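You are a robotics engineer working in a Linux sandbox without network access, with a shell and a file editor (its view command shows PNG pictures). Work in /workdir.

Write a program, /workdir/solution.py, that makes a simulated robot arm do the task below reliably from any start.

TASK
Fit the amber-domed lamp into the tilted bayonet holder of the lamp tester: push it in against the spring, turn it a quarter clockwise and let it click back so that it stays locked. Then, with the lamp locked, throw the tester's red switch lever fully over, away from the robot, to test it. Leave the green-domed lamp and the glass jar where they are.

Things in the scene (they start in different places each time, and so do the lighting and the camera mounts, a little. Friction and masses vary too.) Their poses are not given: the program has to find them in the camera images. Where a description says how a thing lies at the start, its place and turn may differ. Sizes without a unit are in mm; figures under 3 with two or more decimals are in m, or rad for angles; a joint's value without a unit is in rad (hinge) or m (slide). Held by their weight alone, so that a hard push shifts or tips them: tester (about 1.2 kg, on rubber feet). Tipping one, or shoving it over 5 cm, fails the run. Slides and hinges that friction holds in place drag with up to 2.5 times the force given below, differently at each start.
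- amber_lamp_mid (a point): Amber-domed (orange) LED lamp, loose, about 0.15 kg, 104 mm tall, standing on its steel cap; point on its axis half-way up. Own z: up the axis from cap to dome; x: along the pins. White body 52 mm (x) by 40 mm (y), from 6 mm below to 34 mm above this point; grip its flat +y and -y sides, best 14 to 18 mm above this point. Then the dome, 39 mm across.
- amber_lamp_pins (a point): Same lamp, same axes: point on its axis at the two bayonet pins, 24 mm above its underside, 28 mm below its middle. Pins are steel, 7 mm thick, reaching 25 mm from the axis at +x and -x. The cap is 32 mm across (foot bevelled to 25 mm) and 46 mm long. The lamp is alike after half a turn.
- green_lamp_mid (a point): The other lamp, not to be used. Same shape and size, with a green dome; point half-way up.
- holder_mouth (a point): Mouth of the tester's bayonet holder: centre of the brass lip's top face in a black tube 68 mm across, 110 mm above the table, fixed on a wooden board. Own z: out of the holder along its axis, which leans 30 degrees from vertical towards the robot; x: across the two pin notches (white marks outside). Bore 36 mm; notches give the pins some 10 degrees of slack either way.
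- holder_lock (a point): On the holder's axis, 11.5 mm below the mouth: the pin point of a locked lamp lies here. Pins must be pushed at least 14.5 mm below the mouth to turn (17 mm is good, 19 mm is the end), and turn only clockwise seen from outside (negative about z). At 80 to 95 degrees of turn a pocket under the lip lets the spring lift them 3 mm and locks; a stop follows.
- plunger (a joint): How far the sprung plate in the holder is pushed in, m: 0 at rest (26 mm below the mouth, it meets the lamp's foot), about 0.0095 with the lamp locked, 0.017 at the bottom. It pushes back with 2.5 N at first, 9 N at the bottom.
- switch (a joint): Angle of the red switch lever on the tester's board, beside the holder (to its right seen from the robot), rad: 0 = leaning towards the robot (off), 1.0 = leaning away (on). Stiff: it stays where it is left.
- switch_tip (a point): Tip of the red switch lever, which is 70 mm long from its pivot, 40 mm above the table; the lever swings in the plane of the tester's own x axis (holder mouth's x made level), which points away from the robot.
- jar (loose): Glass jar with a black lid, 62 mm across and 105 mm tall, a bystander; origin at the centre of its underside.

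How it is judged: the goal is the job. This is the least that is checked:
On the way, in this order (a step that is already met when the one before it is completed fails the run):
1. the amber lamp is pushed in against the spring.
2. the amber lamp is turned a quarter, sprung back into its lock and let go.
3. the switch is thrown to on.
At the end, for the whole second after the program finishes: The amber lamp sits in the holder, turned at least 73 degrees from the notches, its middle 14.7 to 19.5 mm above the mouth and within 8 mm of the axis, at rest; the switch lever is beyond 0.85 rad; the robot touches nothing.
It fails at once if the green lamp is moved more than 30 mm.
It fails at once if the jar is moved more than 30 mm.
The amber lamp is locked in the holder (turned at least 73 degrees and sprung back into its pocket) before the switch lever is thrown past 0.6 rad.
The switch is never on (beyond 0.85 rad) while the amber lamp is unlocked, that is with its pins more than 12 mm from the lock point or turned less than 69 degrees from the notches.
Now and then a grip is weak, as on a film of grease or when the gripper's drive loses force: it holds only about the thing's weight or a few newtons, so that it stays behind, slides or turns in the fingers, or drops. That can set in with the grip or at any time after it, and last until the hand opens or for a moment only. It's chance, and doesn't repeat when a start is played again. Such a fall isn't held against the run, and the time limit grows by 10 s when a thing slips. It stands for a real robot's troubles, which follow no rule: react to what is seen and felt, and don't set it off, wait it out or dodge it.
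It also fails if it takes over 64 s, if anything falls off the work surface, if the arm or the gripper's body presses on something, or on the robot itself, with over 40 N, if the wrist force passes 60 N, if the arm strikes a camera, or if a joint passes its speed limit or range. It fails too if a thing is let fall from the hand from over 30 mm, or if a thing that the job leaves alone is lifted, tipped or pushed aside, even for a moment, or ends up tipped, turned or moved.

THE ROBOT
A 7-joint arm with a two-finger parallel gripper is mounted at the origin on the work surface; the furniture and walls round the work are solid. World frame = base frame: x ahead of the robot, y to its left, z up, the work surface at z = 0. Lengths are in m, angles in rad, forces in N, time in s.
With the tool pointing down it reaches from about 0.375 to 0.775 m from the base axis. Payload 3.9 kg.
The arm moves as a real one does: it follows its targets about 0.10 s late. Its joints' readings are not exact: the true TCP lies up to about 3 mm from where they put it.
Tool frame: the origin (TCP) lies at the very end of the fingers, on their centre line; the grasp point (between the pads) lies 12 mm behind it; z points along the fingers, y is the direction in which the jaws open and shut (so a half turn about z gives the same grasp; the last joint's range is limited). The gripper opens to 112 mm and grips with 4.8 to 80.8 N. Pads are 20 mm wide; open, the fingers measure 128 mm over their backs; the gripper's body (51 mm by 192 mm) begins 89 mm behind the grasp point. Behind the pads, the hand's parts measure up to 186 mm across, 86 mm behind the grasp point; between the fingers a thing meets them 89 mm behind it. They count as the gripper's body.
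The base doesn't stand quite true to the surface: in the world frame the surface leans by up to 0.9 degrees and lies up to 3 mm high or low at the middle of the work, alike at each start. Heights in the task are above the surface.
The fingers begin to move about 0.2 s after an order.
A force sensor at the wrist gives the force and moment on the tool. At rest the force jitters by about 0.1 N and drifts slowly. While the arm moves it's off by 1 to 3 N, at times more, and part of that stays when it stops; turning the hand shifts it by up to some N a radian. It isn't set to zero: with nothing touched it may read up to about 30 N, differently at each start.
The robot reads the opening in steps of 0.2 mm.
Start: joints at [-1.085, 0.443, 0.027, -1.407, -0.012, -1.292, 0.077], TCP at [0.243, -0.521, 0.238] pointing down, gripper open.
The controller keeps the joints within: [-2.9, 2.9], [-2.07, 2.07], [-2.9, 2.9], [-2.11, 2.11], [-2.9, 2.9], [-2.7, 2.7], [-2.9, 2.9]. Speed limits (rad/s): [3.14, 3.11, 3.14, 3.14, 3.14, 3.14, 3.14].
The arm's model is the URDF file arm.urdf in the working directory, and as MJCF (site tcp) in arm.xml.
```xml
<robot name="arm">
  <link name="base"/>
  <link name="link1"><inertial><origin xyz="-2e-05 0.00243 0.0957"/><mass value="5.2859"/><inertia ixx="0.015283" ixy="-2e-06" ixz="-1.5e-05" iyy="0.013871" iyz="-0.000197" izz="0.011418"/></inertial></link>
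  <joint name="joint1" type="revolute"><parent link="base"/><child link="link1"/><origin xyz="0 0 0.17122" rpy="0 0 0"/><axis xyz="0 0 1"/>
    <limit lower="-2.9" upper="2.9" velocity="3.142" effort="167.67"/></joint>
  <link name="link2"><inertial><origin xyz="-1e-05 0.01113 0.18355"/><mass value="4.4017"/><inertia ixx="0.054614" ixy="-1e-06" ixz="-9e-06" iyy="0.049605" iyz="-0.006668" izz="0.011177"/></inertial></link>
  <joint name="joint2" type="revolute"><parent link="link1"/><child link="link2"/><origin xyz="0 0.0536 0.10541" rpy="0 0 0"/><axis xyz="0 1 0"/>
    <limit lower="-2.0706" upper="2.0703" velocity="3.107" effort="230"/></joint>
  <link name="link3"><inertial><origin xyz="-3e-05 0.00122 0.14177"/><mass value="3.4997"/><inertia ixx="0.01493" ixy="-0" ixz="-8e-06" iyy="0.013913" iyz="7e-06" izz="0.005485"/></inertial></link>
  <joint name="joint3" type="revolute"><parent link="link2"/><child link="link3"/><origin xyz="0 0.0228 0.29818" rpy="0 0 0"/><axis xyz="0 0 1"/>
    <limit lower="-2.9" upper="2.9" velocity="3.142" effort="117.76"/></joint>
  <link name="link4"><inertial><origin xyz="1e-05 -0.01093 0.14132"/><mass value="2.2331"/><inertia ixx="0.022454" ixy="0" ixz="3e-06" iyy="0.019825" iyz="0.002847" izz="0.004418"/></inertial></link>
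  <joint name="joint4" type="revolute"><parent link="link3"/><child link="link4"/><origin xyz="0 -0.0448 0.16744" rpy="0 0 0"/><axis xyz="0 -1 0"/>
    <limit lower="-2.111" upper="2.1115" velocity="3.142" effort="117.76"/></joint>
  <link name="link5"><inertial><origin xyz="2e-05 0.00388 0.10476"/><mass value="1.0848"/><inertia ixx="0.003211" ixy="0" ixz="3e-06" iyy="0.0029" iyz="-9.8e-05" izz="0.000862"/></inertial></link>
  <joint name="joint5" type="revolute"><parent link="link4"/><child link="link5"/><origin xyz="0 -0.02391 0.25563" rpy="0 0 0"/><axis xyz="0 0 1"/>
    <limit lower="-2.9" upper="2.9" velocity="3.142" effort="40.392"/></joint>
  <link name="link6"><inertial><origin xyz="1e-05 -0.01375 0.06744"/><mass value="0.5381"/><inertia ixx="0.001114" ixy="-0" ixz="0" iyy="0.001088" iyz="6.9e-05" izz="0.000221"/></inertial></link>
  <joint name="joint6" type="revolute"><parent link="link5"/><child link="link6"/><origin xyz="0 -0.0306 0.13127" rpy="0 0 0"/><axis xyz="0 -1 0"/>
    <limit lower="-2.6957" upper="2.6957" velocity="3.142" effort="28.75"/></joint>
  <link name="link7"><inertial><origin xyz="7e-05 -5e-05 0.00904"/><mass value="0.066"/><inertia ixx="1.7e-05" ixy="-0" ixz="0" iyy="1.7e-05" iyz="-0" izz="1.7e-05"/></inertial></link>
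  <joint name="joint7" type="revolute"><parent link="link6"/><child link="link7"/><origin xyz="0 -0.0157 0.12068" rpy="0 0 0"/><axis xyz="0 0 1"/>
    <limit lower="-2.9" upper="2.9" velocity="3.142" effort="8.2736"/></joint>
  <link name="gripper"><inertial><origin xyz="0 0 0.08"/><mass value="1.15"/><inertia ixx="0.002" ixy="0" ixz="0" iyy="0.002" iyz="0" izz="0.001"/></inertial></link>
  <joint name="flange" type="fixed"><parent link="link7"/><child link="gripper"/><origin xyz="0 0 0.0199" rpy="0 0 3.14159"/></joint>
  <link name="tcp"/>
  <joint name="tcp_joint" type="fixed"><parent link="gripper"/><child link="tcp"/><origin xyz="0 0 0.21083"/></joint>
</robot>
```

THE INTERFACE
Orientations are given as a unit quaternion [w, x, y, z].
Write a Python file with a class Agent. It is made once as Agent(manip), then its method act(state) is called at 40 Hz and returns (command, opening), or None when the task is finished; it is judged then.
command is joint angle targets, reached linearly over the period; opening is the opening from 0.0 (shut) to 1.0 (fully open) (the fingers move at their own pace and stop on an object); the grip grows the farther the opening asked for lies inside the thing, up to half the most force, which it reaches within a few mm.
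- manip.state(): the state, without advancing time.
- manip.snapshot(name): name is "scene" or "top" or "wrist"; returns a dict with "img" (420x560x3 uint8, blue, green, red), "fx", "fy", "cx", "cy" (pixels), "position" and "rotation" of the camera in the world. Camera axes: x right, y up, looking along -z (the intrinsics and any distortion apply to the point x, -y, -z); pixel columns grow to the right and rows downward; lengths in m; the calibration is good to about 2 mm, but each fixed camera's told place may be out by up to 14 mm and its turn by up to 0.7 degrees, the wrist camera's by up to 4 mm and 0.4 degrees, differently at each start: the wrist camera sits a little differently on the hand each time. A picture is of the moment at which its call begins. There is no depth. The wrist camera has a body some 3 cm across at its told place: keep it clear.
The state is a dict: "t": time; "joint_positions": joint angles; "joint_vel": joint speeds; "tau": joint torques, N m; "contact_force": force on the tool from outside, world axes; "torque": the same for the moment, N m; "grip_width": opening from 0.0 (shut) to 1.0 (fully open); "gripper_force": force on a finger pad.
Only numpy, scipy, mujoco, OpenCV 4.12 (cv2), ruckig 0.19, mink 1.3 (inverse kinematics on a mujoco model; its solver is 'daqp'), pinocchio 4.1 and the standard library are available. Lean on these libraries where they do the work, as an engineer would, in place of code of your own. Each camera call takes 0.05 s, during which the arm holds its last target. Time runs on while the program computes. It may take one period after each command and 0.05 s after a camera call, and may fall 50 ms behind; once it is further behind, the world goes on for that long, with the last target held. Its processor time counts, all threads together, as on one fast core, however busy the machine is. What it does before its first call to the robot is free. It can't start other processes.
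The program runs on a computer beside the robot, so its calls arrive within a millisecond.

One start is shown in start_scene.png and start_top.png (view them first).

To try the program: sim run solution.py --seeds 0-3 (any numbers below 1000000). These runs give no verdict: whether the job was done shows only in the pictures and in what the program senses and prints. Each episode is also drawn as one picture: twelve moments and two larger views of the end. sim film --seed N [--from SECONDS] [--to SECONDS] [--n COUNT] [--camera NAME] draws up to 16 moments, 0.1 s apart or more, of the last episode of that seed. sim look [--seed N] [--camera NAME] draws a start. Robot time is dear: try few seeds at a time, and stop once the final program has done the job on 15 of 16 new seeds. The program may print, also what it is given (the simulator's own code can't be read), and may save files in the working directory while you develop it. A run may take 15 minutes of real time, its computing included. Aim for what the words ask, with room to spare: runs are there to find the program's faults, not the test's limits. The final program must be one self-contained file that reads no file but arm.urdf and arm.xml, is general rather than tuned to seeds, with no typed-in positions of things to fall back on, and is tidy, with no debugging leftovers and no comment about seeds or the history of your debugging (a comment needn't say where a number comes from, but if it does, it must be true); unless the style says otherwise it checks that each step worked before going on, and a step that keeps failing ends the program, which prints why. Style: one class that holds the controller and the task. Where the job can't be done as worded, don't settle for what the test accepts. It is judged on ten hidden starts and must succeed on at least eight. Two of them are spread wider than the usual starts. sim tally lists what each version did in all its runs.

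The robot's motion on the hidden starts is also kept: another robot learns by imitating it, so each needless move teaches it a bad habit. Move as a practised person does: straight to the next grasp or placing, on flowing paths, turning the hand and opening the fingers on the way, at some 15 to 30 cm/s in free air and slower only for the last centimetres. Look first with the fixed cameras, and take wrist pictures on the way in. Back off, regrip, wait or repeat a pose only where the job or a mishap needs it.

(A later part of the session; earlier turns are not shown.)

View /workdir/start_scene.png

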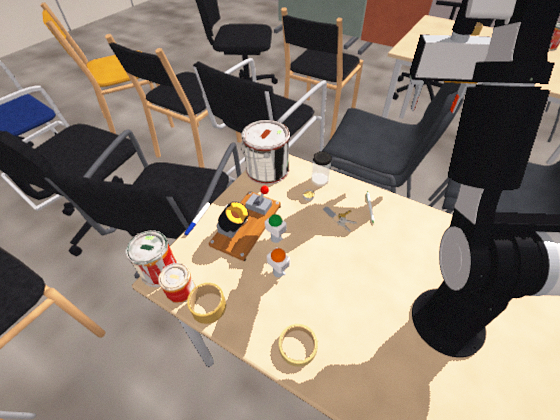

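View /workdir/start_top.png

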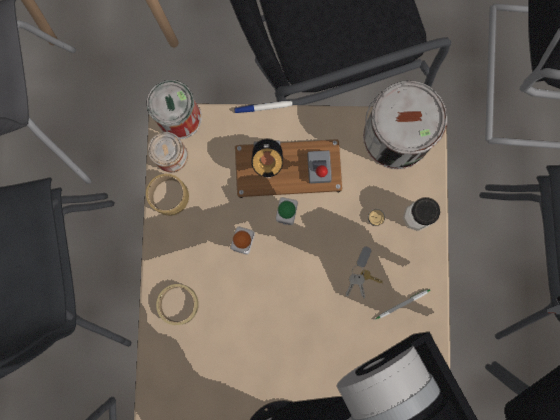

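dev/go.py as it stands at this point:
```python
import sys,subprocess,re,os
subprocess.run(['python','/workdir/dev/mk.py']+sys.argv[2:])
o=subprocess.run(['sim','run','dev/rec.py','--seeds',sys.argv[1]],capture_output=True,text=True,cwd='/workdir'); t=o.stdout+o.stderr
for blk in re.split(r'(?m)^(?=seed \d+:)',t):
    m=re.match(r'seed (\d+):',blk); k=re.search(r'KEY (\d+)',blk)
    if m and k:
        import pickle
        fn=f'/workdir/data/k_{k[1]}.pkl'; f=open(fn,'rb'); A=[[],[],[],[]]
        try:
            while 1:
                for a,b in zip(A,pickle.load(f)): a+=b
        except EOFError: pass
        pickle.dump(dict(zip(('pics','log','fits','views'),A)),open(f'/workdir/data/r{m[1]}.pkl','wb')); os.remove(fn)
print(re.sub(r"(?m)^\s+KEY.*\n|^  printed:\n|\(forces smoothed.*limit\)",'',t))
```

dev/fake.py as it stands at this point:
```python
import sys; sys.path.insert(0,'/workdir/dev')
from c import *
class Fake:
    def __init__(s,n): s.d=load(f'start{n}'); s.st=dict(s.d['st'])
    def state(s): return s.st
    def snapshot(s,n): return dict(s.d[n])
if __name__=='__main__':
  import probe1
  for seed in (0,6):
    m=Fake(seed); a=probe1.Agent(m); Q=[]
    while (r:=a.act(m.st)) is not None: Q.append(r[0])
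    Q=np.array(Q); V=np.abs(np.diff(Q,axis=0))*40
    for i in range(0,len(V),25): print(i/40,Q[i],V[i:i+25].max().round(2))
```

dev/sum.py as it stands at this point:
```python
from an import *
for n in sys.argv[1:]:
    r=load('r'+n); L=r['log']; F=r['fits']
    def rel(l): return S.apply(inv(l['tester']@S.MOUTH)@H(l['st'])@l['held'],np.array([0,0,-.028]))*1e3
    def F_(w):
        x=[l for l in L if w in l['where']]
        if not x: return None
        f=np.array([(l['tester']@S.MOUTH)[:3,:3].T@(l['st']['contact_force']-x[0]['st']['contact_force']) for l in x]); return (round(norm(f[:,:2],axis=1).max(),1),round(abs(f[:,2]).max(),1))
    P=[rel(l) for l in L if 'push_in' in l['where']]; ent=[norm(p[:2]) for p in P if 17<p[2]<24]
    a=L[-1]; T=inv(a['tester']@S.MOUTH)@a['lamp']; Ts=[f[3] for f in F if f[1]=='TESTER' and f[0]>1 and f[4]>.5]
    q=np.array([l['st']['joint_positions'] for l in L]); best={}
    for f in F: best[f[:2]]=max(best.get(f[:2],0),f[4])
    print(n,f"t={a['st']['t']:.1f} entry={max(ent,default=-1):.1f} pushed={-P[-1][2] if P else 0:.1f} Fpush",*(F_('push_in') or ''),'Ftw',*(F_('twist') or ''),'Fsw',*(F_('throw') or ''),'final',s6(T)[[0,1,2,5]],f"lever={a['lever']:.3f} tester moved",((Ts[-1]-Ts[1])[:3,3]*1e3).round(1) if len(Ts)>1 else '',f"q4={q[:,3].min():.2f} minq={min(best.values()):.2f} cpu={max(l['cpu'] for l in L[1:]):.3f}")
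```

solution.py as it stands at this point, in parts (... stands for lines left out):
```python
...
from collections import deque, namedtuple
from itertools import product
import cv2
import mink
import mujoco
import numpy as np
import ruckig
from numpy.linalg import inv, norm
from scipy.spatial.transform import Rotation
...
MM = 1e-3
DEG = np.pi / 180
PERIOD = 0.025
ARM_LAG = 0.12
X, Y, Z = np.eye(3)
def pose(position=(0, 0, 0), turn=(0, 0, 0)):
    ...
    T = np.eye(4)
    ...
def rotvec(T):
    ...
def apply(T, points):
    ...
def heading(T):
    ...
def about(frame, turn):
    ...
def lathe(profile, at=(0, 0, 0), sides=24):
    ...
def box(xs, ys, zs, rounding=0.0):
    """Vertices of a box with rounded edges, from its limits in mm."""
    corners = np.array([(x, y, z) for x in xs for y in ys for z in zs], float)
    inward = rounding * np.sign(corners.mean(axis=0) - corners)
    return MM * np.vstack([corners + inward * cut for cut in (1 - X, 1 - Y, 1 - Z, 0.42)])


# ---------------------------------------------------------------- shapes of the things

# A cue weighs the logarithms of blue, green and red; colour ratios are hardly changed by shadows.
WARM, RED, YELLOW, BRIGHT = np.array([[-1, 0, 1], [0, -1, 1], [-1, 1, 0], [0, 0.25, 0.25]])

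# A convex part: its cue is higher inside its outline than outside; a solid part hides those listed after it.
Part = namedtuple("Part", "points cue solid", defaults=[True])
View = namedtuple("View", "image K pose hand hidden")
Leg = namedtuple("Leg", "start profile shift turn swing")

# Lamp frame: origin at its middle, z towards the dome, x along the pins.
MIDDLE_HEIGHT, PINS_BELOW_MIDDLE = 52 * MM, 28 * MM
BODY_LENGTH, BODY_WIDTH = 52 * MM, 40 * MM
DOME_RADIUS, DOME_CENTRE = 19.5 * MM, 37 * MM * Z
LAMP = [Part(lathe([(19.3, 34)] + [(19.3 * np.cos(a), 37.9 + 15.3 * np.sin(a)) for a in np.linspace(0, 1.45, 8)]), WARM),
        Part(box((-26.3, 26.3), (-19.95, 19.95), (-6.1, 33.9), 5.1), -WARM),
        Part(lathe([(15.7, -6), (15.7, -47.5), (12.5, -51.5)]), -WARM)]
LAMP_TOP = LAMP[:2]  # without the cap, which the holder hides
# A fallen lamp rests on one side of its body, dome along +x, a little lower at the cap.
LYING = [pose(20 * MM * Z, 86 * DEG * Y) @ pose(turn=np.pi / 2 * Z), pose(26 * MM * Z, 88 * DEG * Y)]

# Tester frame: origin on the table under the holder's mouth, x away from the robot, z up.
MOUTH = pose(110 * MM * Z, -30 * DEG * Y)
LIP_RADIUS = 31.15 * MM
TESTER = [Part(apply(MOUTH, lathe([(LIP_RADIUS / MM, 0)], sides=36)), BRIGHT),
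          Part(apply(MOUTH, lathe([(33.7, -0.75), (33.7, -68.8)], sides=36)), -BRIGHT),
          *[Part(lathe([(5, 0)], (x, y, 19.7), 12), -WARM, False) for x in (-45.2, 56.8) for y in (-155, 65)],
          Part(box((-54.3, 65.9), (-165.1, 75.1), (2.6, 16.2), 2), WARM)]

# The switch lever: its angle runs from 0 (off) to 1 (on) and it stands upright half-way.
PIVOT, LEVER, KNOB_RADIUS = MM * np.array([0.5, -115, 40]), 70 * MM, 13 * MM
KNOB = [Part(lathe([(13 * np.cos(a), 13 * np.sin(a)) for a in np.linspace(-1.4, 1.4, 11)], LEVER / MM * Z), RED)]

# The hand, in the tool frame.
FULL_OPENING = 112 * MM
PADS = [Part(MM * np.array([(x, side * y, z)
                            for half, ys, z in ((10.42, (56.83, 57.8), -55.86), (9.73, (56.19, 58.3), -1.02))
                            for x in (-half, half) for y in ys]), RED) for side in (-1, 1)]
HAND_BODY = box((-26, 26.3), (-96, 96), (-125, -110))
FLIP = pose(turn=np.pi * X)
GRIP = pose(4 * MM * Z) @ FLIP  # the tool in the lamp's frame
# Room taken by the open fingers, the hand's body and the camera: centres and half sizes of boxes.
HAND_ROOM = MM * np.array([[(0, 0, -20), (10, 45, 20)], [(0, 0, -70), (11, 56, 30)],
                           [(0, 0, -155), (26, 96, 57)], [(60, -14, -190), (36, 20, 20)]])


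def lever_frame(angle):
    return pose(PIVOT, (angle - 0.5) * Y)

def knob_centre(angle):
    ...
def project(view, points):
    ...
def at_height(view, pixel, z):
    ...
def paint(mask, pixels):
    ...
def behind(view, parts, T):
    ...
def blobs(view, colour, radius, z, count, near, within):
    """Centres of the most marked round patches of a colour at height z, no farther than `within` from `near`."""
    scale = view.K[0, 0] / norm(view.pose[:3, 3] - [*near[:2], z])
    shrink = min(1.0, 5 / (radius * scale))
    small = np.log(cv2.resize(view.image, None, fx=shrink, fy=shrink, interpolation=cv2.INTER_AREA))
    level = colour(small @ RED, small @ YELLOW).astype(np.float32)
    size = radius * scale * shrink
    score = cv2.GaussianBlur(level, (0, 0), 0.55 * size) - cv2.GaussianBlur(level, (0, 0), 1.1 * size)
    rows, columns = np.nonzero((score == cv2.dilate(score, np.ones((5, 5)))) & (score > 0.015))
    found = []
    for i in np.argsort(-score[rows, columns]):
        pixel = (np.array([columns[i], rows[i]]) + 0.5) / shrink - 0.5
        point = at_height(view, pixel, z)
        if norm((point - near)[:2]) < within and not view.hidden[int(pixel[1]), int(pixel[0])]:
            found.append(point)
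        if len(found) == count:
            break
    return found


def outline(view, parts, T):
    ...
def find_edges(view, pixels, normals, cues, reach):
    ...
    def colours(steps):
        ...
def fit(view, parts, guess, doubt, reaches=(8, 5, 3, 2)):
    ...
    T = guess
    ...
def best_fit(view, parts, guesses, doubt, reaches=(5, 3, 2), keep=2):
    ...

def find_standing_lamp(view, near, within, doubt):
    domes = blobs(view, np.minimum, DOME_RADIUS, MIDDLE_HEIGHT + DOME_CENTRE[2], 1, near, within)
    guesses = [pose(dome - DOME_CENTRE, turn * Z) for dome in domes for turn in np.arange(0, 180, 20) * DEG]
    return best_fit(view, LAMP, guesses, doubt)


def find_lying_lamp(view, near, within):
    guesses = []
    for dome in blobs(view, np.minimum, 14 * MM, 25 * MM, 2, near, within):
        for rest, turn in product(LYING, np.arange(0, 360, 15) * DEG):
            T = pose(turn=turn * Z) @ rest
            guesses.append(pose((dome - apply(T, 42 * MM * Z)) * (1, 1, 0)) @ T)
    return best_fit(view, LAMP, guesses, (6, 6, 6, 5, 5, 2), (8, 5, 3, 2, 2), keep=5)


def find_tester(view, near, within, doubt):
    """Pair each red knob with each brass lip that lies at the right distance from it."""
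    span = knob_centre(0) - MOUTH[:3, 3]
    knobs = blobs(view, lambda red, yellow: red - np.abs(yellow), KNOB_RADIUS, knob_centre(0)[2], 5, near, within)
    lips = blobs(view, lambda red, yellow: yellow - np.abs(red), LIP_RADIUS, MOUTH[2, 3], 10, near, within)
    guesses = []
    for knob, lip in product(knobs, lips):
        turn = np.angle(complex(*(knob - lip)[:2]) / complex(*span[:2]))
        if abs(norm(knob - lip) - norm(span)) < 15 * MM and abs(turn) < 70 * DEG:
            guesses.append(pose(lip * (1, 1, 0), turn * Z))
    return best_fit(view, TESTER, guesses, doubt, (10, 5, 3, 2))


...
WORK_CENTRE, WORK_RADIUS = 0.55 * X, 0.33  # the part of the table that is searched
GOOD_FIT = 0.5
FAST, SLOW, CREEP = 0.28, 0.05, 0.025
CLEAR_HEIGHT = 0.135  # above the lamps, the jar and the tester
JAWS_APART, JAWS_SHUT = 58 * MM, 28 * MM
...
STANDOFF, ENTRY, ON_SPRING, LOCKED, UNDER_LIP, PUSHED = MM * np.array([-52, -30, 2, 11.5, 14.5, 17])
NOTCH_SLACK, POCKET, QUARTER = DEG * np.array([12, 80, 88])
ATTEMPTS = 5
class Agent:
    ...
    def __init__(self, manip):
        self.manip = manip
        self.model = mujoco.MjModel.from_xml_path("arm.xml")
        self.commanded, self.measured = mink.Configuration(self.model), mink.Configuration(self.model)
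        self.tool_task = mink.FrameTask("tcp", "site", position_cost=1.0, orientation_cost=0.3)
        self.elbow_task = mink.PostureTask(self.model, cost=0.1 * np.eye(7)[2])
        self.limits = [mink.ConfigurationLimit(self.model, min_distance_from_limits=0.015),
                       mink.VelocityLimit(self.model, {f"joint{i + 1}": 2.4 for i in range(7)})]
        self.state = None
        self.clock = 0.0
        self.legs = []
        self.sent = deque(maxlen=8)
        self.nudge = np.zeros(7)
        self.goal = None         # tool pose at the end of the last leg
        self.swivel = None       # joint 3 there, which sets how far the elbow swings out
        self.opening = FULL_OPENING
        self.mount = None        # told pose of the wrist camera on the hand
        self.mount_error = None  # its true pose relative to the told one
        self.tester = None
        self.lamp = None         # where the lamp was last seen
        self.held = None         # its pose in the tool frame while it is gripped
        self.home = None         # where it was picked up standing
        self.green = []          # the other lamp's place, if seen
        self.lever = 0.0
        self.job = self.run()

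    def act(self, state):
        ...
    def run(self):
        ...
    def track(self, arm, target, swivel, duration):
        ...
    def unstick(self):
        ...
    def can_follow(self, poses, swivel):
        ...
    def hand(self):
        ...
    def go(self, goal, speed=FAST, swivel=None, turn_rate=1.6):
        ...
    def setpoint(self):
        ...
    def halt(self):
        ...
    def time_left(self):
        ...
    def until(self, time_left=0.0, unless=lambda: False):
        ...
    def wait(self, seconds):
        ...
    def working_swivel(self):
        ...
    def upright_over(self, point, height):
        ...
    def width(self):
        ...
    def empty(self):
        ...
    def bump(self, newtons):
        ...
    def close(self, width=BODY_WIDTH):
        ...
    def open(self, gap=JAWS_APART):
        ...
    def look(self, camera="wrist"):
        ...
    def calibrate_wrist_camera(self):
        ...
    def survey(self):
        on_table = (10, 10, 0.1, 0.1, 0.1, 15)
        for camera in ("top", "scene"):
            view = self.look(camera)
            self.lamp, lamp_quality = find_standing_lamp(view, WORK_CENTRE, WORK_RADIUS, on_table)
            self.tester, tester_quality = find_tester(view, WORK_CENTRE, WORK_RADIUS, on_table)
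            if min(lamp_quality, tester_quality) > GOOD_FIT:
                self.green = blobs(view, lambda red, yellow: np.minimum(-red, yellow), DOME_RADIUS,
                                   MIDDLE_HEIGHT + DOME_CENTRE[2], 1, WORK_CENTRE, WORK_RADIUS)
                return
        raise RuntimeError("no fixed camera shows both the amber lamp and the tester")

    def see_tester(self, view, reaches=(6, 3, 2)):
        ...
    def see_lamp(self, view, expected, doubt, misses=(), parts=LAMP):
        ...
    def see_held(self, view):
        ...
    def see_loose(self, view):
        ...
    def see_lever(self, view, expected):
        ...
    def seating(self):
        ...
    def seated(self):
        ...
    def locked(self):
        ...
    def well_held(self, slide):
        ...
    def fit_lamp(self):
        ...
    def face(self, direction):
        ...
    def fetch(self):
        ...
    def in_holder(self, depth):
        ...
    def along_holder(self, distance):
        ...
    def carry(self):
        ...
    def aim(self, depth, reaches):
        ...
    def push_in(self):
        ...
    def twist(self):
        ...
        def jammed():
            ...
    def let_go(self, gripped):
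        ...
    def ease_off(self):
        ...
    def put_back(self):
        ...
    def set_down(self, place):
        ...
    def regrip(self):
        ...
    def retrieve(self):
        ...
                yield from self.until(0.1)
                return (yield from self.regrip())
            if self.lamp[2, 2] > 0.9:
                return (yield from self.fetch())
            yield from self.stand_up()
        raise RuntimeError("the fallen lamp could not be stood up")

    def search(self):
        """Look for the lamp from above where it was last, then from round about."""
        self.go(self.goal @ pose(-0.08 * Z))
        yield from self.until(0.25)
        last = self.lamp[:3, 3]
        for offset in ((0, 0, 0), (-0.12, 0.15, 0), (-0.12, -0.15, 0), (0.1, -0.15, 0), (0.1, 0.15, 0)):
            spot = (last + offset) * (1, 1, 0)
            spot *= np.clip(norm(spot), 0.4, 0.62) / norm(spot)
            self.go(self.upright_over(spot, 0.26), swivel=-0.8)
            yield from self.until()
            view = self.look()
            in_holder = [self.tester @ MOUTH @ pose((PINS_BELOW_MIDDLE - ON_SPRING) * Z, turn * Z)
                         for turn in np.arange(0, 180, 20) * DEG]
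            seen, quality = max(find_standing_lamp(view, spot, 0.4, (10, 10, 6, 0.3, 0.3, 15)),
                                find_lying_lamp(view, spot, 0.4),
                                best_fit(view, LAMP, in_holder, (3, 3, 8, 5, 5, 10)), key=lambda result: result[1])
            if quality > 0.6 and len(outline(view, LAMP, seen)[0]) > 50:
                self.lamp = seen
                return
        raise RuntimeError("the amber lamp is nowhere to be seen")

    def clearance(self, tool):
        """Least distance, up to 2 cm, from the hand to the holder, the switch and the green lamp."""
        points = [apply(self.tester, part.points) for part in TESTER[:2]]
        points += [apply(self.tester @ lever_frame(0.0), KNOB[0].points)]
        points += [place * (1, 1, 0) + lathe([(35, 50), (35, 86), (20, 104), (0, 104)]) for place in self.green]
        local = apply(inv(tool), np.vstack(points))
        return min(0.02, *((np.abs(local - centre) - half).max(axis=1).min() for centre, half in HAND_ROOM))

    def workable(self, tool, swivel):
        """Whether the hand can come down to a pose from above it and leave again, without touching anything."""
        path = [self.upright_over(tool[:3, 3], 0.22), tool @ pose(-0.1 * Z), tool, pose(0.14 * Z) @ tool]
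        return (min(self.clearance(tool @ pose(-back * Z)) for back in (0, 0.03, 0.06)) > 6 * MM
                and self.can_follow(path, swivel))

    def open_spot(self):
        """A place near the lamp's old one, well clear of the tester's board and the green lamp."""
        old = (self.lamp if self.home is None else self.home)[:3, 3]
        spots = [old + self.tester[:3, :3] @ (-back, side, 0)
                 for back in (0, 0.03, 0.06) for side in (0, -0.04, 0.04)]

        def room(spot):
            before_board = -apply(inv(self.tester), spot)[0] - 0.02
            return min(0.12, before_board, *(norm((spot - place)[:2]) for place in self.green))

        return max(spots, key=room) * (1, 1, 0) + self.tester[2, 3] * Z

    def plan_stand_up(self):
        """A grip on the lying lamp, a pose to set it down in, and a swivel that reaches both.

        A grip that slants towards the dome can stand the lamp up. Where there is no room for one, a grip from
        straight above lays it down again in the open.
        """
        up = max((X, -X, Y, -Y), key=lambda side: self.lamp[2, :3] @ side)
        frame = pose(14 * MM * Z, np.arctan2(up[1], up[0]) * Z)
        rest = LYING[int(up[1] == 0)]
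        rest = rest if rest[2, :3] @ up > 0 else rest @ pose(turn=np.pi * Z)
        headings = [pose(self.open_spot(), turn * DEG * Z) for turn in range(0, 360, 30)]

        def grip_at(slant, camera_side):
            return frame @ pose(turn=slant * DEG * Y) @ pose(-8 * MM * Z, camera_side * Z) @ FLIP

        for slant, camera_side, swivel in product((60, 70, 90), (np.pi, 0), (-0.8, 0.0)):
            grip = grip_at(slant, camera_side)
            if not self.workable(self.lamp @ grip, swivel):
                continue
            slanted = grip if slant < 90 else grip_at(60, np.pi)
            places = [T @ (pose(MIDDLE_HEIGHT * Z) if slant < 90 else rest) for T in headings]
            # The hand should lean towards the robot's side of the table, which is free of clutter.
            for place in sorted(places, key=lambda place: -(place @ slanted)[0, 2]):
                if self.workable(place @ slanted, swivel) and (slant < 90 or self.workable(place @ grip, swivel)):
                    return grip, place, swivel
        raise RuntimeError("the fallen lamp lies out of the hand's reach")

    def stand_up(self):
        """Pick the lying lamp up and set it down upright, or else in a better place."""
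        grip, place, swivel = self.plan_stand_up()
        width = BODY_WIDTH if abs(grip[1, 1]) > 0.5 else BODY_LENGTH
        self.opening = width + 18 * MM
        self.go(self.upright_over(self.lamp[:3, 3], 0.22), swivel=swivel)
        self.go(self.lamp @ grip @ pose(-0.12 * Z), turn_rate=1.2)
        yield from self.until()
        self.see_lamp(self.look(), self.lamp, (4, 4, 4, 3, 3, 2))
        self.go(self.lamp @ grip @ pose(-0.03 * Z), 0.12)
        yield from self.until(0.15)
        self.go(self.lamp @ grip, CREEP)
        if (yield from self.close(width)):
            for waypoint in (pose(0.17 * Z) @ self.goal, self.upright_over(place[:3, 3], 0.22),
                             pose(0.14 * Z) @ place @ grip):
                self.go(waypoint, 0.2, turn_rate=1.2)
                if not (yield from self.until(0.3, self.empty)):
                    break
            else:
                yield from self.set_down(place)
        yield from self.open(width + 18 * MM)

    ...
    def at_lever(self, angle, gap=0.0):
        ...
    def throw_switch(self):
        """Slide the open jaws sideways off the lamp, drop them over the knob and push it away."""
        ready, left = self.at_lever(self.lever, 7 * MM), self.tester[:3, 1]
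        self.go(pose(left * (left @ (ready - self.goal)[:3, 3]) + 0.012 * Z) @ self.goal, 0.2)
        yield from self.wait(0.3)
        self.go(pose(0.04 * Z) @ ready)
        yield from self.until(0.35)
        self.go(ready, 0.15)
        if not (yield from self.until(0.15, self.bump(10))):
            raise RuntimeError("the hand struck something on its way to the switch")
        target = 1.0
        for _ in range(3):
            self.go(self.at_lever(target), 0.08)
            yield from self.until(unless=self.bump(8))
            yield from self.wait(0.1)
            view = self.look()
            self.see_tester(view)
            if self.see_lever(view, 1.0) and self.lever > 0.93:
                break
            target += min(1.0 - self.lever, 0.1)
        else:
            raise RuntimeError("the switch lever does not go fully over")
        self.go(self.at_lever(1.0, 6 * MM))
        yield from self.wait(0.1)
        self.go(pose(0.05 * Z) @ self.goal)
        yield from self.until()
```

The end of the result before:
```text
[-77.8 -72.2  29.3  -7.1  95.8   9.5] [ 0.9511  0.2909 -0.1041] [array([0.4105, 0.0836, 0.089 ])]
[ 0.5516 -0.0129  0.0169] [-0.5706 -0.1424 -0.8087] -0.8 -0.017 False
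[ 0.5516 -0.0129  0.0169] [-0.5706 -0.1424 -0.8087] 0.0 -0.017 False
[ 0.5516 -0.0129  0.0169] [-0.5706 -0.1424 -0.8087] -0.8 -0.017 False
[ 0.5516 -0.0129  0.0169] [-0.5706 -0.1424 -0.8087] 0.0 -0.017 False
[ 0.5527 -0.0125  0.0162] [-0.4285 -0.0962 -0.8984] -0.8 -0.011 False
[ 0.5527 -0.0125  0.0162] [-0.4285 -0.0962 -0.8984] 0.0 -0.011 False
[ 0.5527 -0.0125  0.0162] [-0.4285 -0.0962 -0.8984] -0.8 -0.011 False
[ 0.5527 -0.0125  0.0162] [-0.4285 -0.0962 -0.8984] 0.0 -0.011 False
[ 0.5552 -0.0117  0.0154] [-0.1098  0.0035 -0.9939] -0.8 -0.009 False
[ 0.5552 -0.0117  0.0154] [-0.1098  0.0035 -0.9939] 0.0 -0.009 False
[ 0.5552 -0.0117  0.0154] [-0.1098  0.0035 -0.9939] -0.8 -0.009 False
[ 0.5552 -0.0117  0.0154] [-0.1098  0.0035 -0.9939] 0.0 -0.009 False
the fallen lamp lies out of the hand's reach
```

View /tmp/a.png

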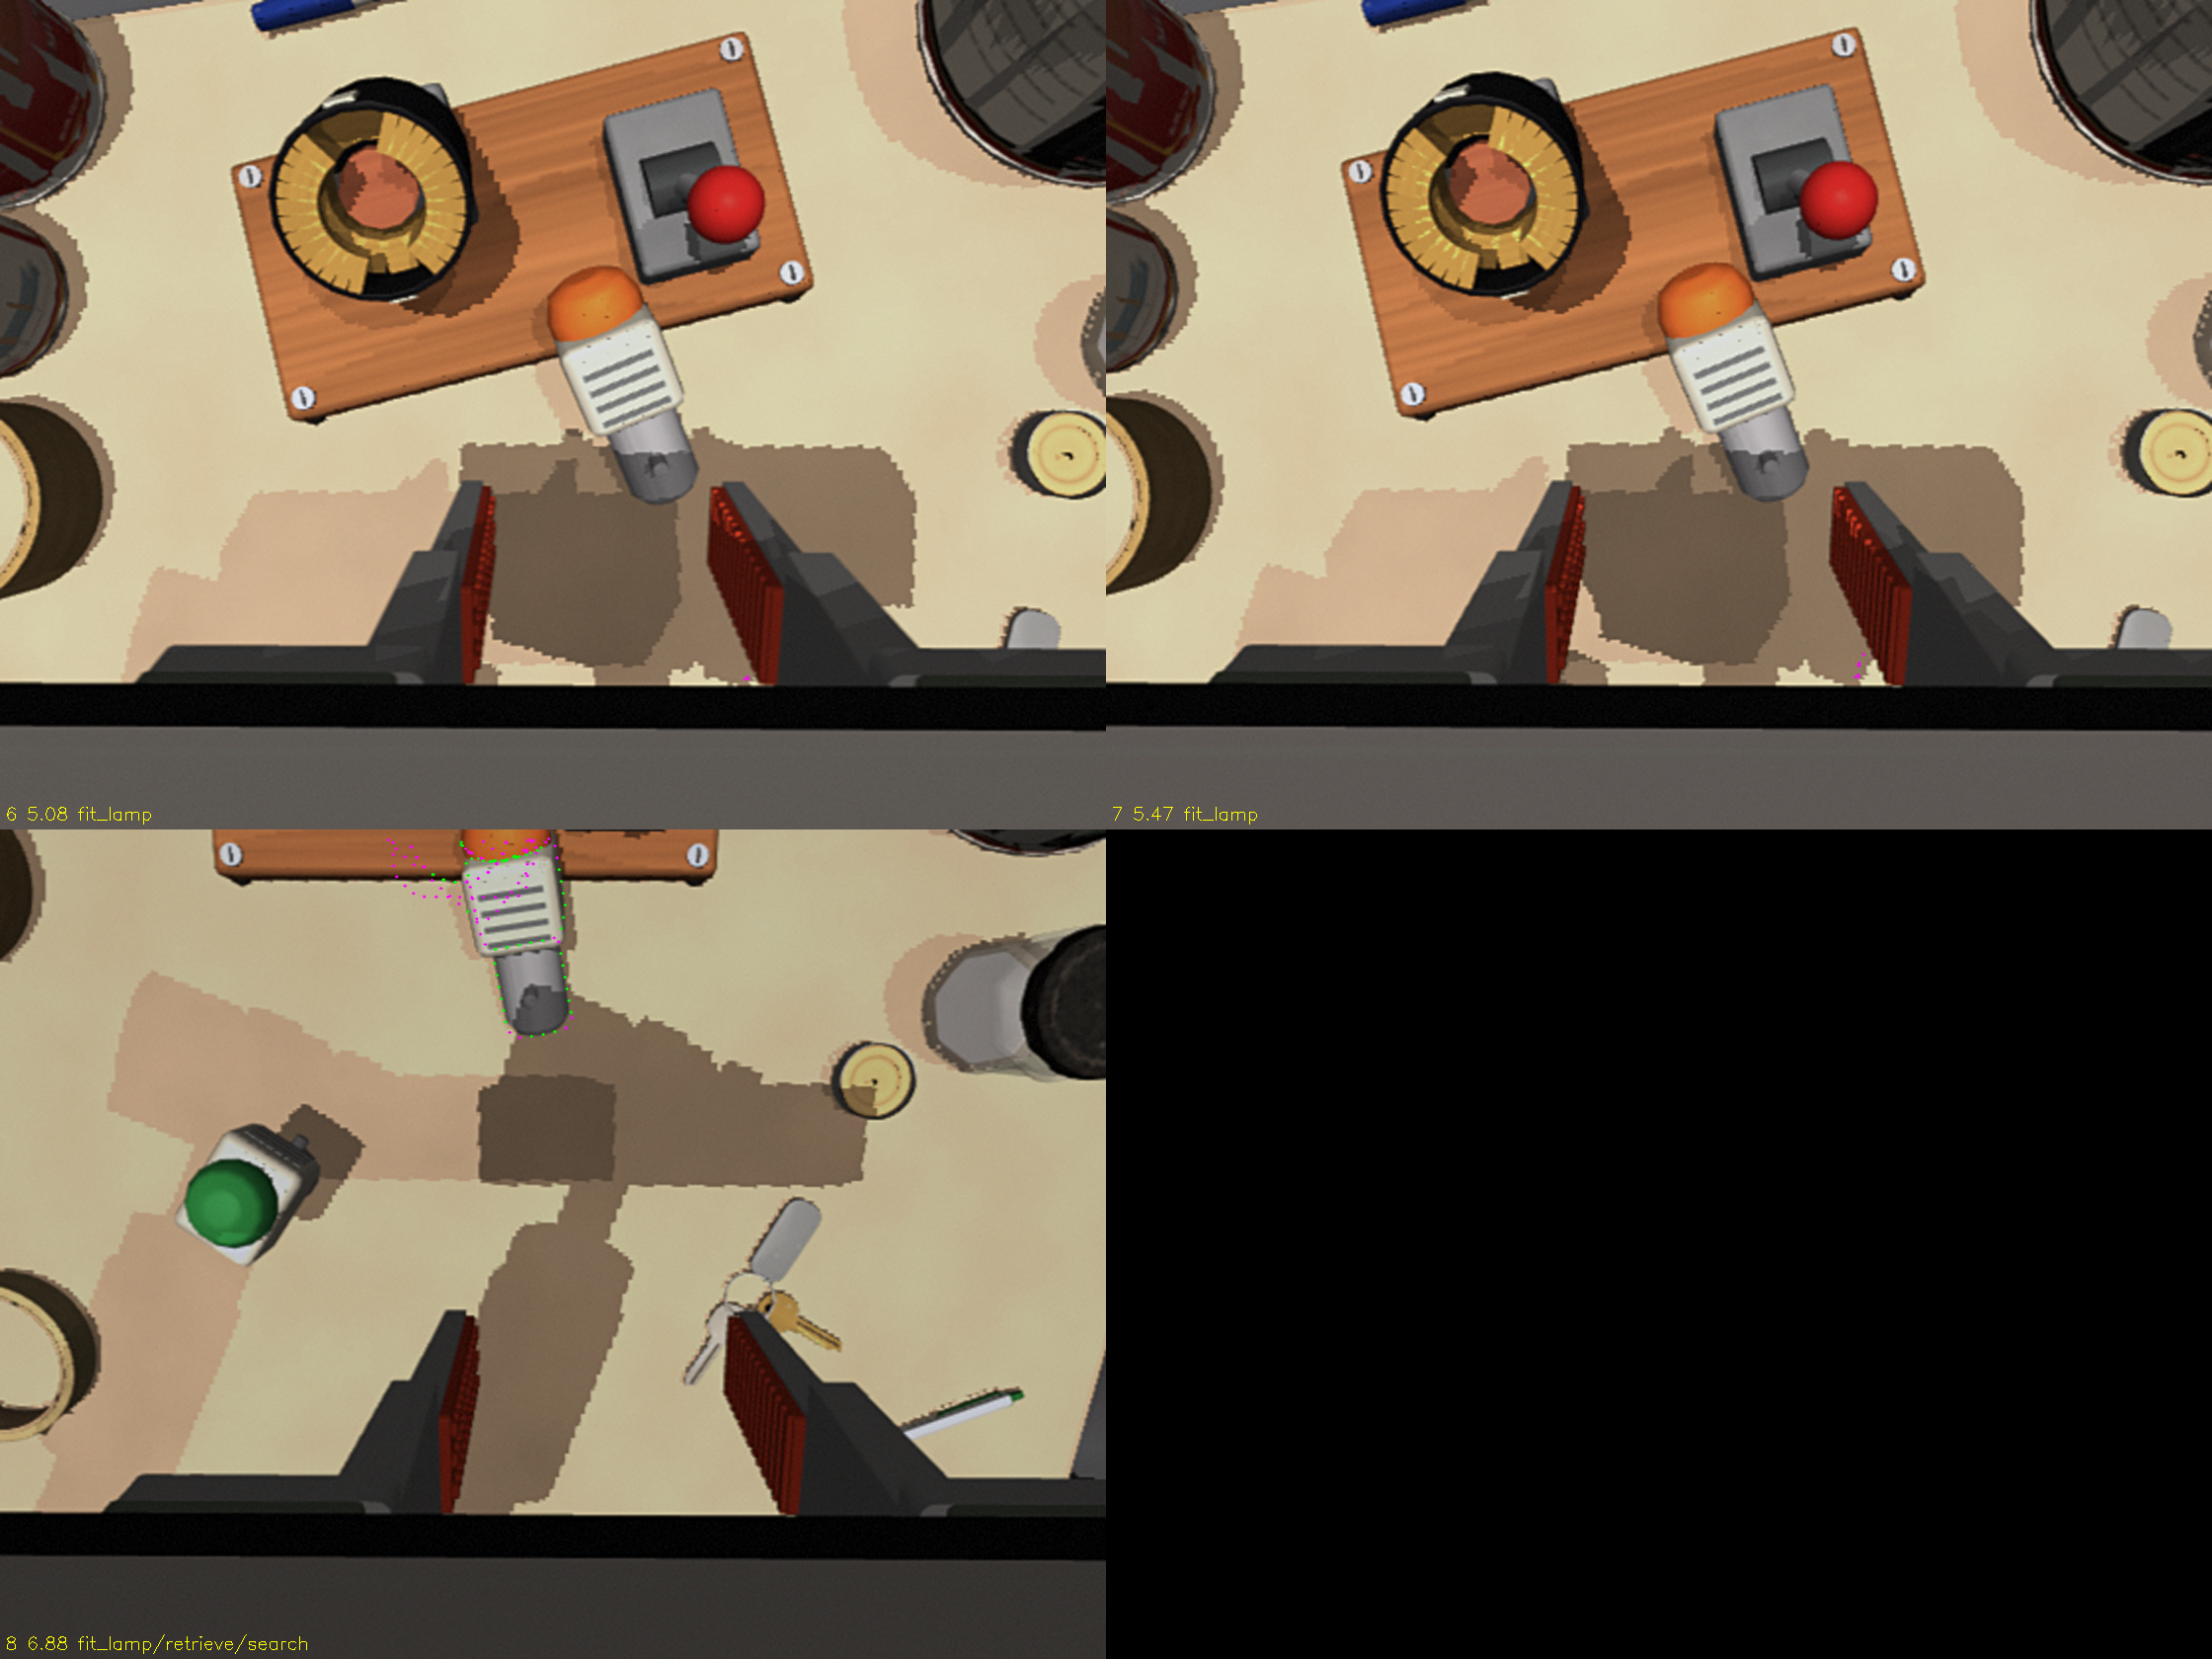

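```bash
cd /workdir; cat > dev/ed.py <<'E'
s=open('/workdir/solution.py').read()
def rep(a,b):
    global s
    assert s.count(a)>=1,a
    s=s.replace(a,b)
def between(a,b,new):
    global s
    i=s.index(a); j=s.index(b,i); s=s[:i]+new+s[j:]
def save(): open('/workdir/solution.py','w').write(s)
E
cd dev; python - <<'E'
from ed import *
between("def find_lying_lamp","def find_tester",'''def find_lying_lamp(view, near, within):
    guesses = []
    for dome in blobs(view, np.minimum, 14 * MM, 30 * MM, 2, near, within):
        for rest, turn in product(LYING, np.arange(0, 360, 15) * DEG):
            T = pose(turn=turn * Z) @ rest
            guesses.append(pose((dome - apply(T, 42 * MM * Z)) * (1, 1, 0)) @ T)
    return best_fit(view, LAMP, guesses, PROPPED, (8, 5, 3, 3, 2, 2), keep=6)


''')
rep("\n# Tester frame:","PROPPED = (8, 8, 8, 8, 8, 4)  # the doubt in such a pose, as the lamp may rest partly on something\n\n# Tester frame:")
between("    def search(","    def clearance(",'''    def spot_lamp(self):
        """Look for the lamp standing, lying or sitting in the holder, anywhere in the wrist camera's view."""
        view = self.look()
        below = view.hand[:3, 3]
        in_holder = [self.tester @ MOUTH @ pose((PINS_BELOW_MIDDLE - ON_SPRING) * Z, turn * Z)
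                     for turn in np.arange(0, 180, 20) * DEG]
        seen, quality = max(find_standing_lamp(view, below, 0.4, (10, 10, 6, 0.3, 0.3, 15)),
                            find_lying_lamp(view, below, 0.4),
                            best_fit(view, LAMP_TOP, in_holder, (3, 3, 8, 8, 8, 10)), key=lambda result: result[1])
        found = quality > 0.6 and len(outline(view, LAMP, seen)[0]) > 50
        if found:
            self.lamp = seen
        return found

    def search(self):
        """Look from above where the lamp was last and then round about, until it is seen from straight above."""
        self.spot_lamp()
        self.go(self.goal @ pose(-0.08 * Z))
        yield from self.until(0.25)
        spots = [self.lamp[:3, 3] + (x, y, 0) for x, y in ((0, 0), (-0.12, 0.15), (-0.12, -0.15), (0.1, -0.15),
                                                            (0.1, 0.15))]
        for _ in range(8):
            wanted = spots.pop(0) * (1, 1, 0)
            self.go(self.upright_over(wanted * np.clip(norm(wanted), 0.4, 0.68) / norm(wanted), 0.22), swivel=-0.8)
            yield from self.until()
            if self.spot_lamp():
                if norm((self.lamp[:3, 3] - wanted)[:2]) < 0.05:
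                    return
                spots.insert(0, self.lamp[:3, 3])
            elif not spots:
                break
        raise RuntimeError("the amber lamp is nowhere to be seen")

''')
rep('''from the hand to the holder, the switch and the green lamp."""
        points = [apply(self.tester, part.points) for part in TESTER[:2]]
''','''from the hand to the tester and the green lamp."""
        board = MM * np.array([*product(range(-54, 67, 15), range(-165, 76, 15), [16])])
        points = [apply(self.tester, shape) for shape in (TESTER[1].points, board)]
''')
rep("for back in (0, 0.03, 0.06)) > 6 * MM","for back in (0, 0.03, 0.06)) > 4 * MM")
rep('''a grip from
        straight above lays it down again in the open.''','''an upright grip,
        or one that slants towards the cap, lays it down again in the open.''')
rep("product((60, 70, 90),","product((60, 70, 90, 115),")
rep("frame = pose(14 * MM * Z,","frame = pose(10 * MM * Z,")
rep('''        self.go(self.upright_over(self.lamp[:3, 3], 0.22), swivel=swivel)
        self.go(self.lamp @ grip @ pose(-0.12 * Z), turn_rate=1.2)''','''        self.go(self.lamp @ grip @ pose(-0.12 * Z), swivel=swivel, turn_rate=1.2)''')
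rep("self.lamp, (4, 4, 4, 3, 3, 2))","self.lamp, PROPPED)")
save()
E
cd ..; python dev/go.py 8 dev/m_b.py;  python dev/an.py 8 | tail -n +6 | awk '$5>0.65'; sim film --seed 8 --from 4.6 --n 16 --camera wrist
```

```text
seed 8: ran (31.27 s, 0.57 s of it while the program computed)
  peaks : {'wrist_N': 8.19, 'joint_speed': 0.76}
    The lamp is not locked at 5.5 s; taking hold of it again.
seed 8 drawn, picture: /workdir/pics/film_30_8.png
1 run

2 2.05 fit_lamp/fetch LAMP 0.91 d [-0.   0.2  0.5  0.   0.  -0.8] inhand [-12.2 -56.2 116.5   0.    0.5 176.4]
2 2.05 fit_lamp/fetch LAMP 0.93 d [ 0.1  0.1 -0.7 -0.   0.1  2.3] inhand [-12.2 -56.1 116.2  -0.2   0.6 176.5]
3 2.58 fit_lamp/fetch LAMP 0.9 d [ 0.7 -1.4  1.1  0.  -0.  -0.2] inhand [ 0.1  4.3 70.4 -0.3 -0.1  0.5]
4 3.65 fit_lamp/carry LAMP 0.89 d [ 0.9 -0.2  1.2 -0.  -0.   0.1] inhand [ 0.8  0.2 -1.6  0.  -0.  -0. ]
5 3.92 fit_lamp/carry LAMP 0.92 d [ 0.1 -0.   0.1 -0.   0.   0. ] inhand [ 0.9  0.2 -1.7 -0.  -0.  -0. ]
8 5.47 fit_lamp/retrieve/search LAMP 0.82 d [-15.    1.5   3.1  -3.5 -20.4  -4.5] inhand [  1.   20.9 152.3 -15.2 -78.  -20.2]
9 7.06 fit_lamp/retrieve/search LAMP 0.83 d [-13.5  -0.1  11.6   0.5   0.9  -2. ] inhand [  2.8   2.  187.9  -7.4 -63.6  -6.3]
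9 7.06 fit_lamp/retrieve/search LAMP 0.85 d [-11.9  -2.3  12.   -2.5   1.1  -0.6] inhand [  2.8   2.  187.6  -7.6 -63.5  -5.9]
10 8.95 fit_lamp/retrieve/stand_up LAMP 0.81 d [-4.9 -1.4  3.  -0.2 -0.8 -1.8] inhand [ -4.5   1.1 108.5  -1.3 -69.2   1.4]
11 16.25 fit_lamp/retrieve/search LAMP 0.87 d [ 0.3 -0.1 -0.1  0.1 -0.2 -0.3] inhand [-10.4   0.3  -1.    1.9 -69.4  -1.1]
11 16.25 fit_lamp/retrieve/search LAMP 0.69 d [-0.   0.   0.   0.1  0.   0. ] inhand [-10.4   0.8  -1.6 -53.9 -54.4  77.6]
12 18.65 fit_lamp/retrieve/search LAMP 0.91 d [-0.   0.  -0.3  0.  -0.  -0.4] inhand [ -3.6   0.2 165.6   0.1  -0.7 -83.3]
12 18.65 fit_lamp/retrieve/search LAMP 0.9 d [-0.   0.7 -1.4  0.1  0.   1.5] inhand [ -3.6   0.1 166.    0.1  -0.3 -83.2]
13 19.88 fit_lamp/retrieve/fetch LAMP 0.87 d [-0.   0.1  0.2  0.1  0.  -2.4] inhand [  1.3   0.6 117.   -0.4   0.3 -16.4]
13 19.88 fit_lamp/retrieve/fetch LAMP 0.87 d [0.  0.1 0.4 0.  0.  1.3] inhand [  1.2   0.5 117.1  -0.1   0.3 -15.9]
14 20.40 fit_lamp/retrieve/fetch LAMP 0.93 d [-0.  -0.4 -0.6  0.  -0.  -0.2] inhand [-2.3 -1.2 71.3  0.   0.   0.6]
15 21.48 fit_lamp/carry LAMP 0.94 d [-0.4 -0.4  0.6  0.   0.   0.1] inhand [-0.5  0.2 -1.   0.  -0.  -0.1]
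16 21.75 fit_lamp/carry LAMP 0.94 d [ 0.  -0.1  0.1 -0.   0.1  0.1] inhand [-0.5  0.3 -1.1 -0.  -0.1 -0.1]
17 22.90 fit_lamp/carry LAMP 0.94 d [-0.2  0.  -0.   0.   0.4  0.1] inhand [-0.7  0.2 -1.1  0.  -0.4 -0.1]
17 22.90 fit_lamp/carry TESTER 0.91 d [-0.1 -0.   0.   0.   0.3 -0.2] [611.9  64.7  -4.5  -0.    0.3   6.2]
18 23.48 fit_lamp/carry LAMP 0.89 d [ 0.  -0.  -0.2  0.   0.5  0.1] inhand [-0.9  0.2 -0.8  0.  -0.5 -0.1]
18 23.48 fit_lamp/carry TESTER 0.97 d [-0.9 -0.3 -0.6 -0.1 -0.   0.2] [611.   64.3  -5.1  -0.1   0.3   6.4]
19 24.93 fit_lamp/push_in LAMP 0.91 d [ 0.2 -0.  -0.3  0.   0.3  0.1] inhand [-1.   0.3 -0.5  0.  -0.3 -0.1]
19 24.93 fit_lamp/push_in TESTER 0.93 d [ 0.5 -0.2  0.7 -0.  -0.  -0. ] [611.5  64.1  -4.4  -0.1   0.3   6.4]
20 26.88 fit_lamp LAMP 0.9 d [ 1.6 -0.4  0.4 -0.2 -0.   0.3] inhand [-0.2  1.  -0.5 -0.3 -0.  -0.3]
20 26.88 fit_lamp TESTER 0.93 d [ 0.2  1.  -0.3  0.1 -0.   0.1] [611.6  65.1  -4.7  -0.1   0.3   6.5]
20 26.88 fit_lamp KNOB 1.0 d [ 0.   0.  -0.  -0.   4.6 -0. ] 
21 29.18 throw_switch TESTER 0.96 d [ 0.5  0.1  1.7  0.   0.  -0.2] [612.1  65.3  -3.   -0.    0.3   6.3]
21 29.18 throw_switch KNOB 1.0 d [-0.  -0.1 -0.   0.  -1.8  0. ] 
picture: /workdir/pics/part_3_8.png
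```

View /workdir/pics/part_3_8.png

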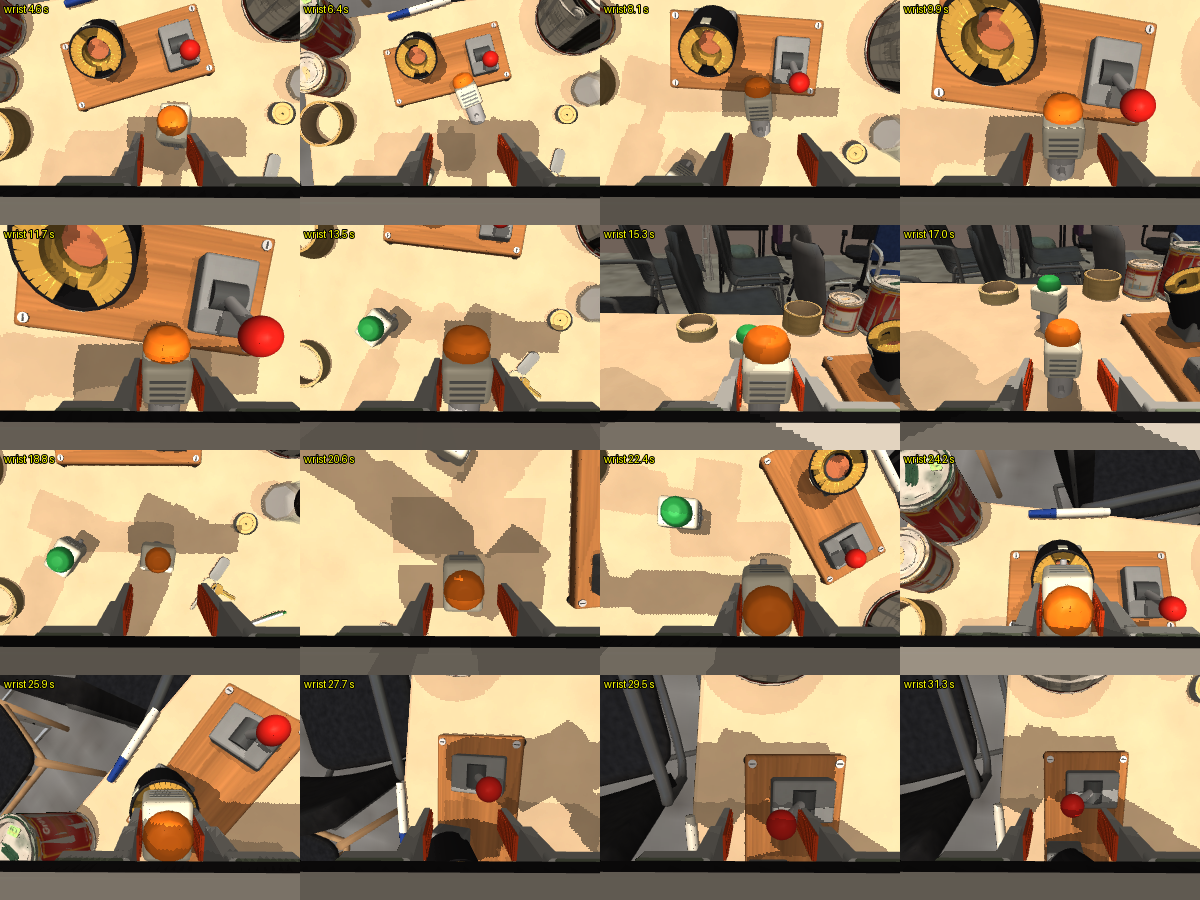

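```bash
cd /workdir/dev; python - <<'E'
from ed import *
rep('''# A convex part:''','''# How strongly each pixel of a logarithmic picture has a thing's colour.
COLOURS = {"amber": lambda log: np.minimum(log @ RED, log @ YELLOW),
           "green": lambda log: np.minimum(-log @ RED, log @ YELLOW),
           "red": lambda log: log @ RED - np.abs(log @ YELLOW),
           "brass": lambda log: log @ YELLOW - np.abs(log @ RED),
           "black": lambda log: -log @ BRIGHT}

# A convex part:''')
rep("level = colour(small @ RED, small @ YELLOW)","level = COLOURS[colour](small)")
rep("blobs(view, np.minimum,",'blobs(view, "amber",')
rep("lambda red, yellow: red - np.abs(yellow)",'"red"')
rep("lambda red, yellow: yellow - np.abs(red)",'"brass"')
between("                self.green = blobs","                return\n",'''                self.bystanders = (blobs(view, "green", DOME_RADIUS, 0.09, 1, WORK_CENTRE, WORK_RADIUS)
                                   + blobs(view, "black", 31 * MM, 0.105, 4, WORK_CENTRE, WORK_RADIUS))
                self.bystanders = [place for place in self.bystanders if norm((place - self.tester[:3, 3])[:2]) > 0.06]
''')
rep("self.green = []          # the other lamp's place, if seen","self.bystanders = []     # places of the green lamp and of black round things, such as the jar's lid")
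rep("self.green","self.bystanders")
rep("[(35, 50), (35, 86), (20, 104), (0, 104)]","[(38, 50), (38, 80), (36, 106), (15, 106)]")
rep("to the tester and the green lamp.","to the tester and the bystanders.")
rep("board and the green lamp.","board and the bystanders.")
rep("the hand's body and the camera:","the hand's body, the camera and the wrist:")
rep("[(60, -14, -190), (36, 20, 20)]])","[(60, -14, -190), (36, 20, 20)],\n                           [(0, 0, -300), (55, 55, 90)]])")
rep("        target = 1.0\n","        target = 1.02  # just into the lever's stop\n")
save()
E
cd ..; python - <<'E'
import sys; sys.path[:0]=['.','dev']
from fake import *
import solution as S
for s in range(14):
    m=Fake(s); a=S.Agent(m); a.state=m.st; a.survey(); print(s,*[p[:2].round(2) for p in a.bystanders])
    v=a.look('scene'); d=(10,10,.1,.1,.1,15); L,q=S.find_standing_lamp(v,S.WORK_CENTRE,S.WORK_RADIUS,d); T,q2=S.find_tester(v,S.WORK_CENTRE,S.WORK_RADIUS,d); print('     scene',round(q,2),round(q2,2),(L-a.lamp)[:2,3].round(3),(T-a.tester)[:2,3].round(3) if T is not None else None)
E
python dev/go.py 9-14 | grep -v drawn; python dev/sum.py 9 10 11 12 13 14
```

```text
0 [ 0.43 -0.01] [ 0.52 -0.29] [ 0.62 -0.22] [0.79 0.02]
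     scene 0.26 0.91 [-0.019 -0.125] [-0.019 -0.001]
1 [ 0.39 -0.04] [ 0.6 -0.2] [ 0.54 -0.26] [0.66 0.24] [0.77 0.04]
     scene 0.84 0.89 [ 0.014 -0.011] [ 0.013 -0.009]
2 [ 0.42 -0.09] [ 0.62 -0.21] [ 0.54 -0.27] [0.8  0.03]
     scene 0.87 0.27 [-0.021  0.012] [0.038 0.125]
3 [ 0.45 -0.08] [ 0.61 -0.22] [ 0.54 -0.3 ] [0.67 0.21] [0.79 0.01]
     scene 0.86 0.88 [0.001 0.017] [0.001 0.018]
4 [ 0.44 -0.04] [ 0.6  -0.21] [ 0.52 -0.26] [0.66 0.22]
     scene 0.83 0.87 [ 0.007 -0.004] [0.008 0.   ]
5 [0.38 0.19] [ 0.61 -0.22] [ 0.55 -0.25] [0.67 0.21] [0.78 0.02]
     scene 0.83 0.93 [ 0.009 -0.001] [0.009 0.003]
6 [0.47 0.08] [ 0.54 -0.28] [0.67 0.21] [ 0.61 -0.22]
     scene 0.79 0.85 [0.013 0.008] [0.013 0.01 ]
7 [ 0.41 -0.06] [ 0.61 -0.22] [ 0.55 -0.3 ] [0.67 0.22]
     scene 0.85 0.92 [-0.016  0.008] [-0.019  0.01 ]
8 [0.41 0.09] [ 0.61 -0.22] [ 0.53 -0.26] [0.67 0.21] [0.79 0.02]
     scene 0.77 0.9 [ 0.013 -0.   ] [0.012 0.002]
9 [0.41 0.15] [ 0.62 -0.21] [ 0.53 -0.27] [0.69 0.22] [0.8  0.02]
     scene 0.86 0.94 [-0.023  0.004] [-0.024  0.005]
10 [ 0.45 -0.11] [ 0.52 -0.26] [ 0.61 -0.21] [0.78 0.02] [0.67 0.22]
     scene 0.81 0.85 [0.001 0.004] [0.001 0.002]
11 [0.47 0.1 ] [ 0.6  -0.22] [ 0.51 -0.32] [0.77 0.02] [0.65 0.21]
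     scene 0.86 0.89 [ 0.009 -0.001] [ 0.008 -0.   ]
12 [ 0.39 -0.05] [ 0.61 -0.21] [ 0.54 -0.26] [0.67 0.23]
     scene 0.84 0.94 [-0.002 -0.008] [-0.002 -0.009]
13 [ 0.43 -0.03] [ 0.56 -0.27] [ 0.63 -0.21] [0.68 0.23]
     scene 0.8 0.9 [-0.018 -0.007] [-0.021 -0.007]
seed 9: ran (13.65 s)
  peaks : {'wrist_N': 7.68, 'joint_speed': 0.51}
seed 10: ran (13.57 s)
  peaks : {'wrist_N': 7.6, 'joint_speed': 0.55}
seed 11: ran (13.87 s)
  peaks : {'wrist_N': 7.33, 'joint_speed': 0.53}
seed 12: ran (14.17 s)
  peaks : {'wrist_N': 7.44, 'joint_speed': 0.51}
seed 13: ran (17.22 s)
  peaks : {'wrist_N': 12.89, 'joint_speed': 0.45}
    The lamp is not locked at 9.1 s; taking hold of it again.
seed 14: ran (13.15 s)
  peaks : {'wrist_N': 7.03, 'joint_speed': 0.51}
6 run

9 t=12.3 entry=1.3 pushed=16.8 Fpush 2.8 8.4 Ftw 3.6 1.8 Fsw 4.6 4.0 final [ -1.4  -1.9  16.6 -87.8] lever=0.979 tester moved [0.4 0.4 1.6] q4=-1.79 minq=0.84 cpu=0.017
10 t=12.3 entry=1.1 pushed=16.8 Fpush 2.2 8.1 Ftw 2.7 2.0 Fsw 4.7 4.9 final [ -1.8  -1.7  16.2 -87.4] lever=0.985 tester moved [2.  0.8 1.9] q4=-1.83 minq=0.84 cpu=0.016
11 t=12.6 entry=0.5 pushed=17.0 Fpush 1.6 8.9 Ftw 2.3 1.6 Fsw 3.2 2.8 final [ -2.3  -0.9  15.6 -87.6] lever=0.985 tester moved [1.6 2.  3.1] q4=-1.86 minq=0.13 cpu=0.033
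12 t=12.9 entry=1.0 pushed=16.8 Fpush 1.8 8.7 Ftw 1.8 1.3 Fsw 4.0 3.6 final [ -1.7   0.4  16.  -87.8] lever=0.988 tester moved [2.2 0.4 1.9] q4=-2.02 minq=0.85 cpu=0.016
13 t=15.9 entry=0.8 pushed=16.8 Fpush 3.8 8.3 Ftw 3.3 8.4 Fsw 3.5 4.6 final [ -1.6  -1.4  16.3 -87.8] lever=0.980 tester moved [1.1 1.7 1.8] q4=-1.99 minq=0.86 cpu=0.016
14 t=11.8 entry=1.2 pushed=16.7 Fpush 2.6 7.5 Ftw 2.4 1.9 Fsw 4.5 5.0 final [ -0.1  -1.   16.1 -88.1] lever=0.982 tester moved [1.1 0.  1.5] q4=-1.80 minq=0.88 cpu=0.017
```

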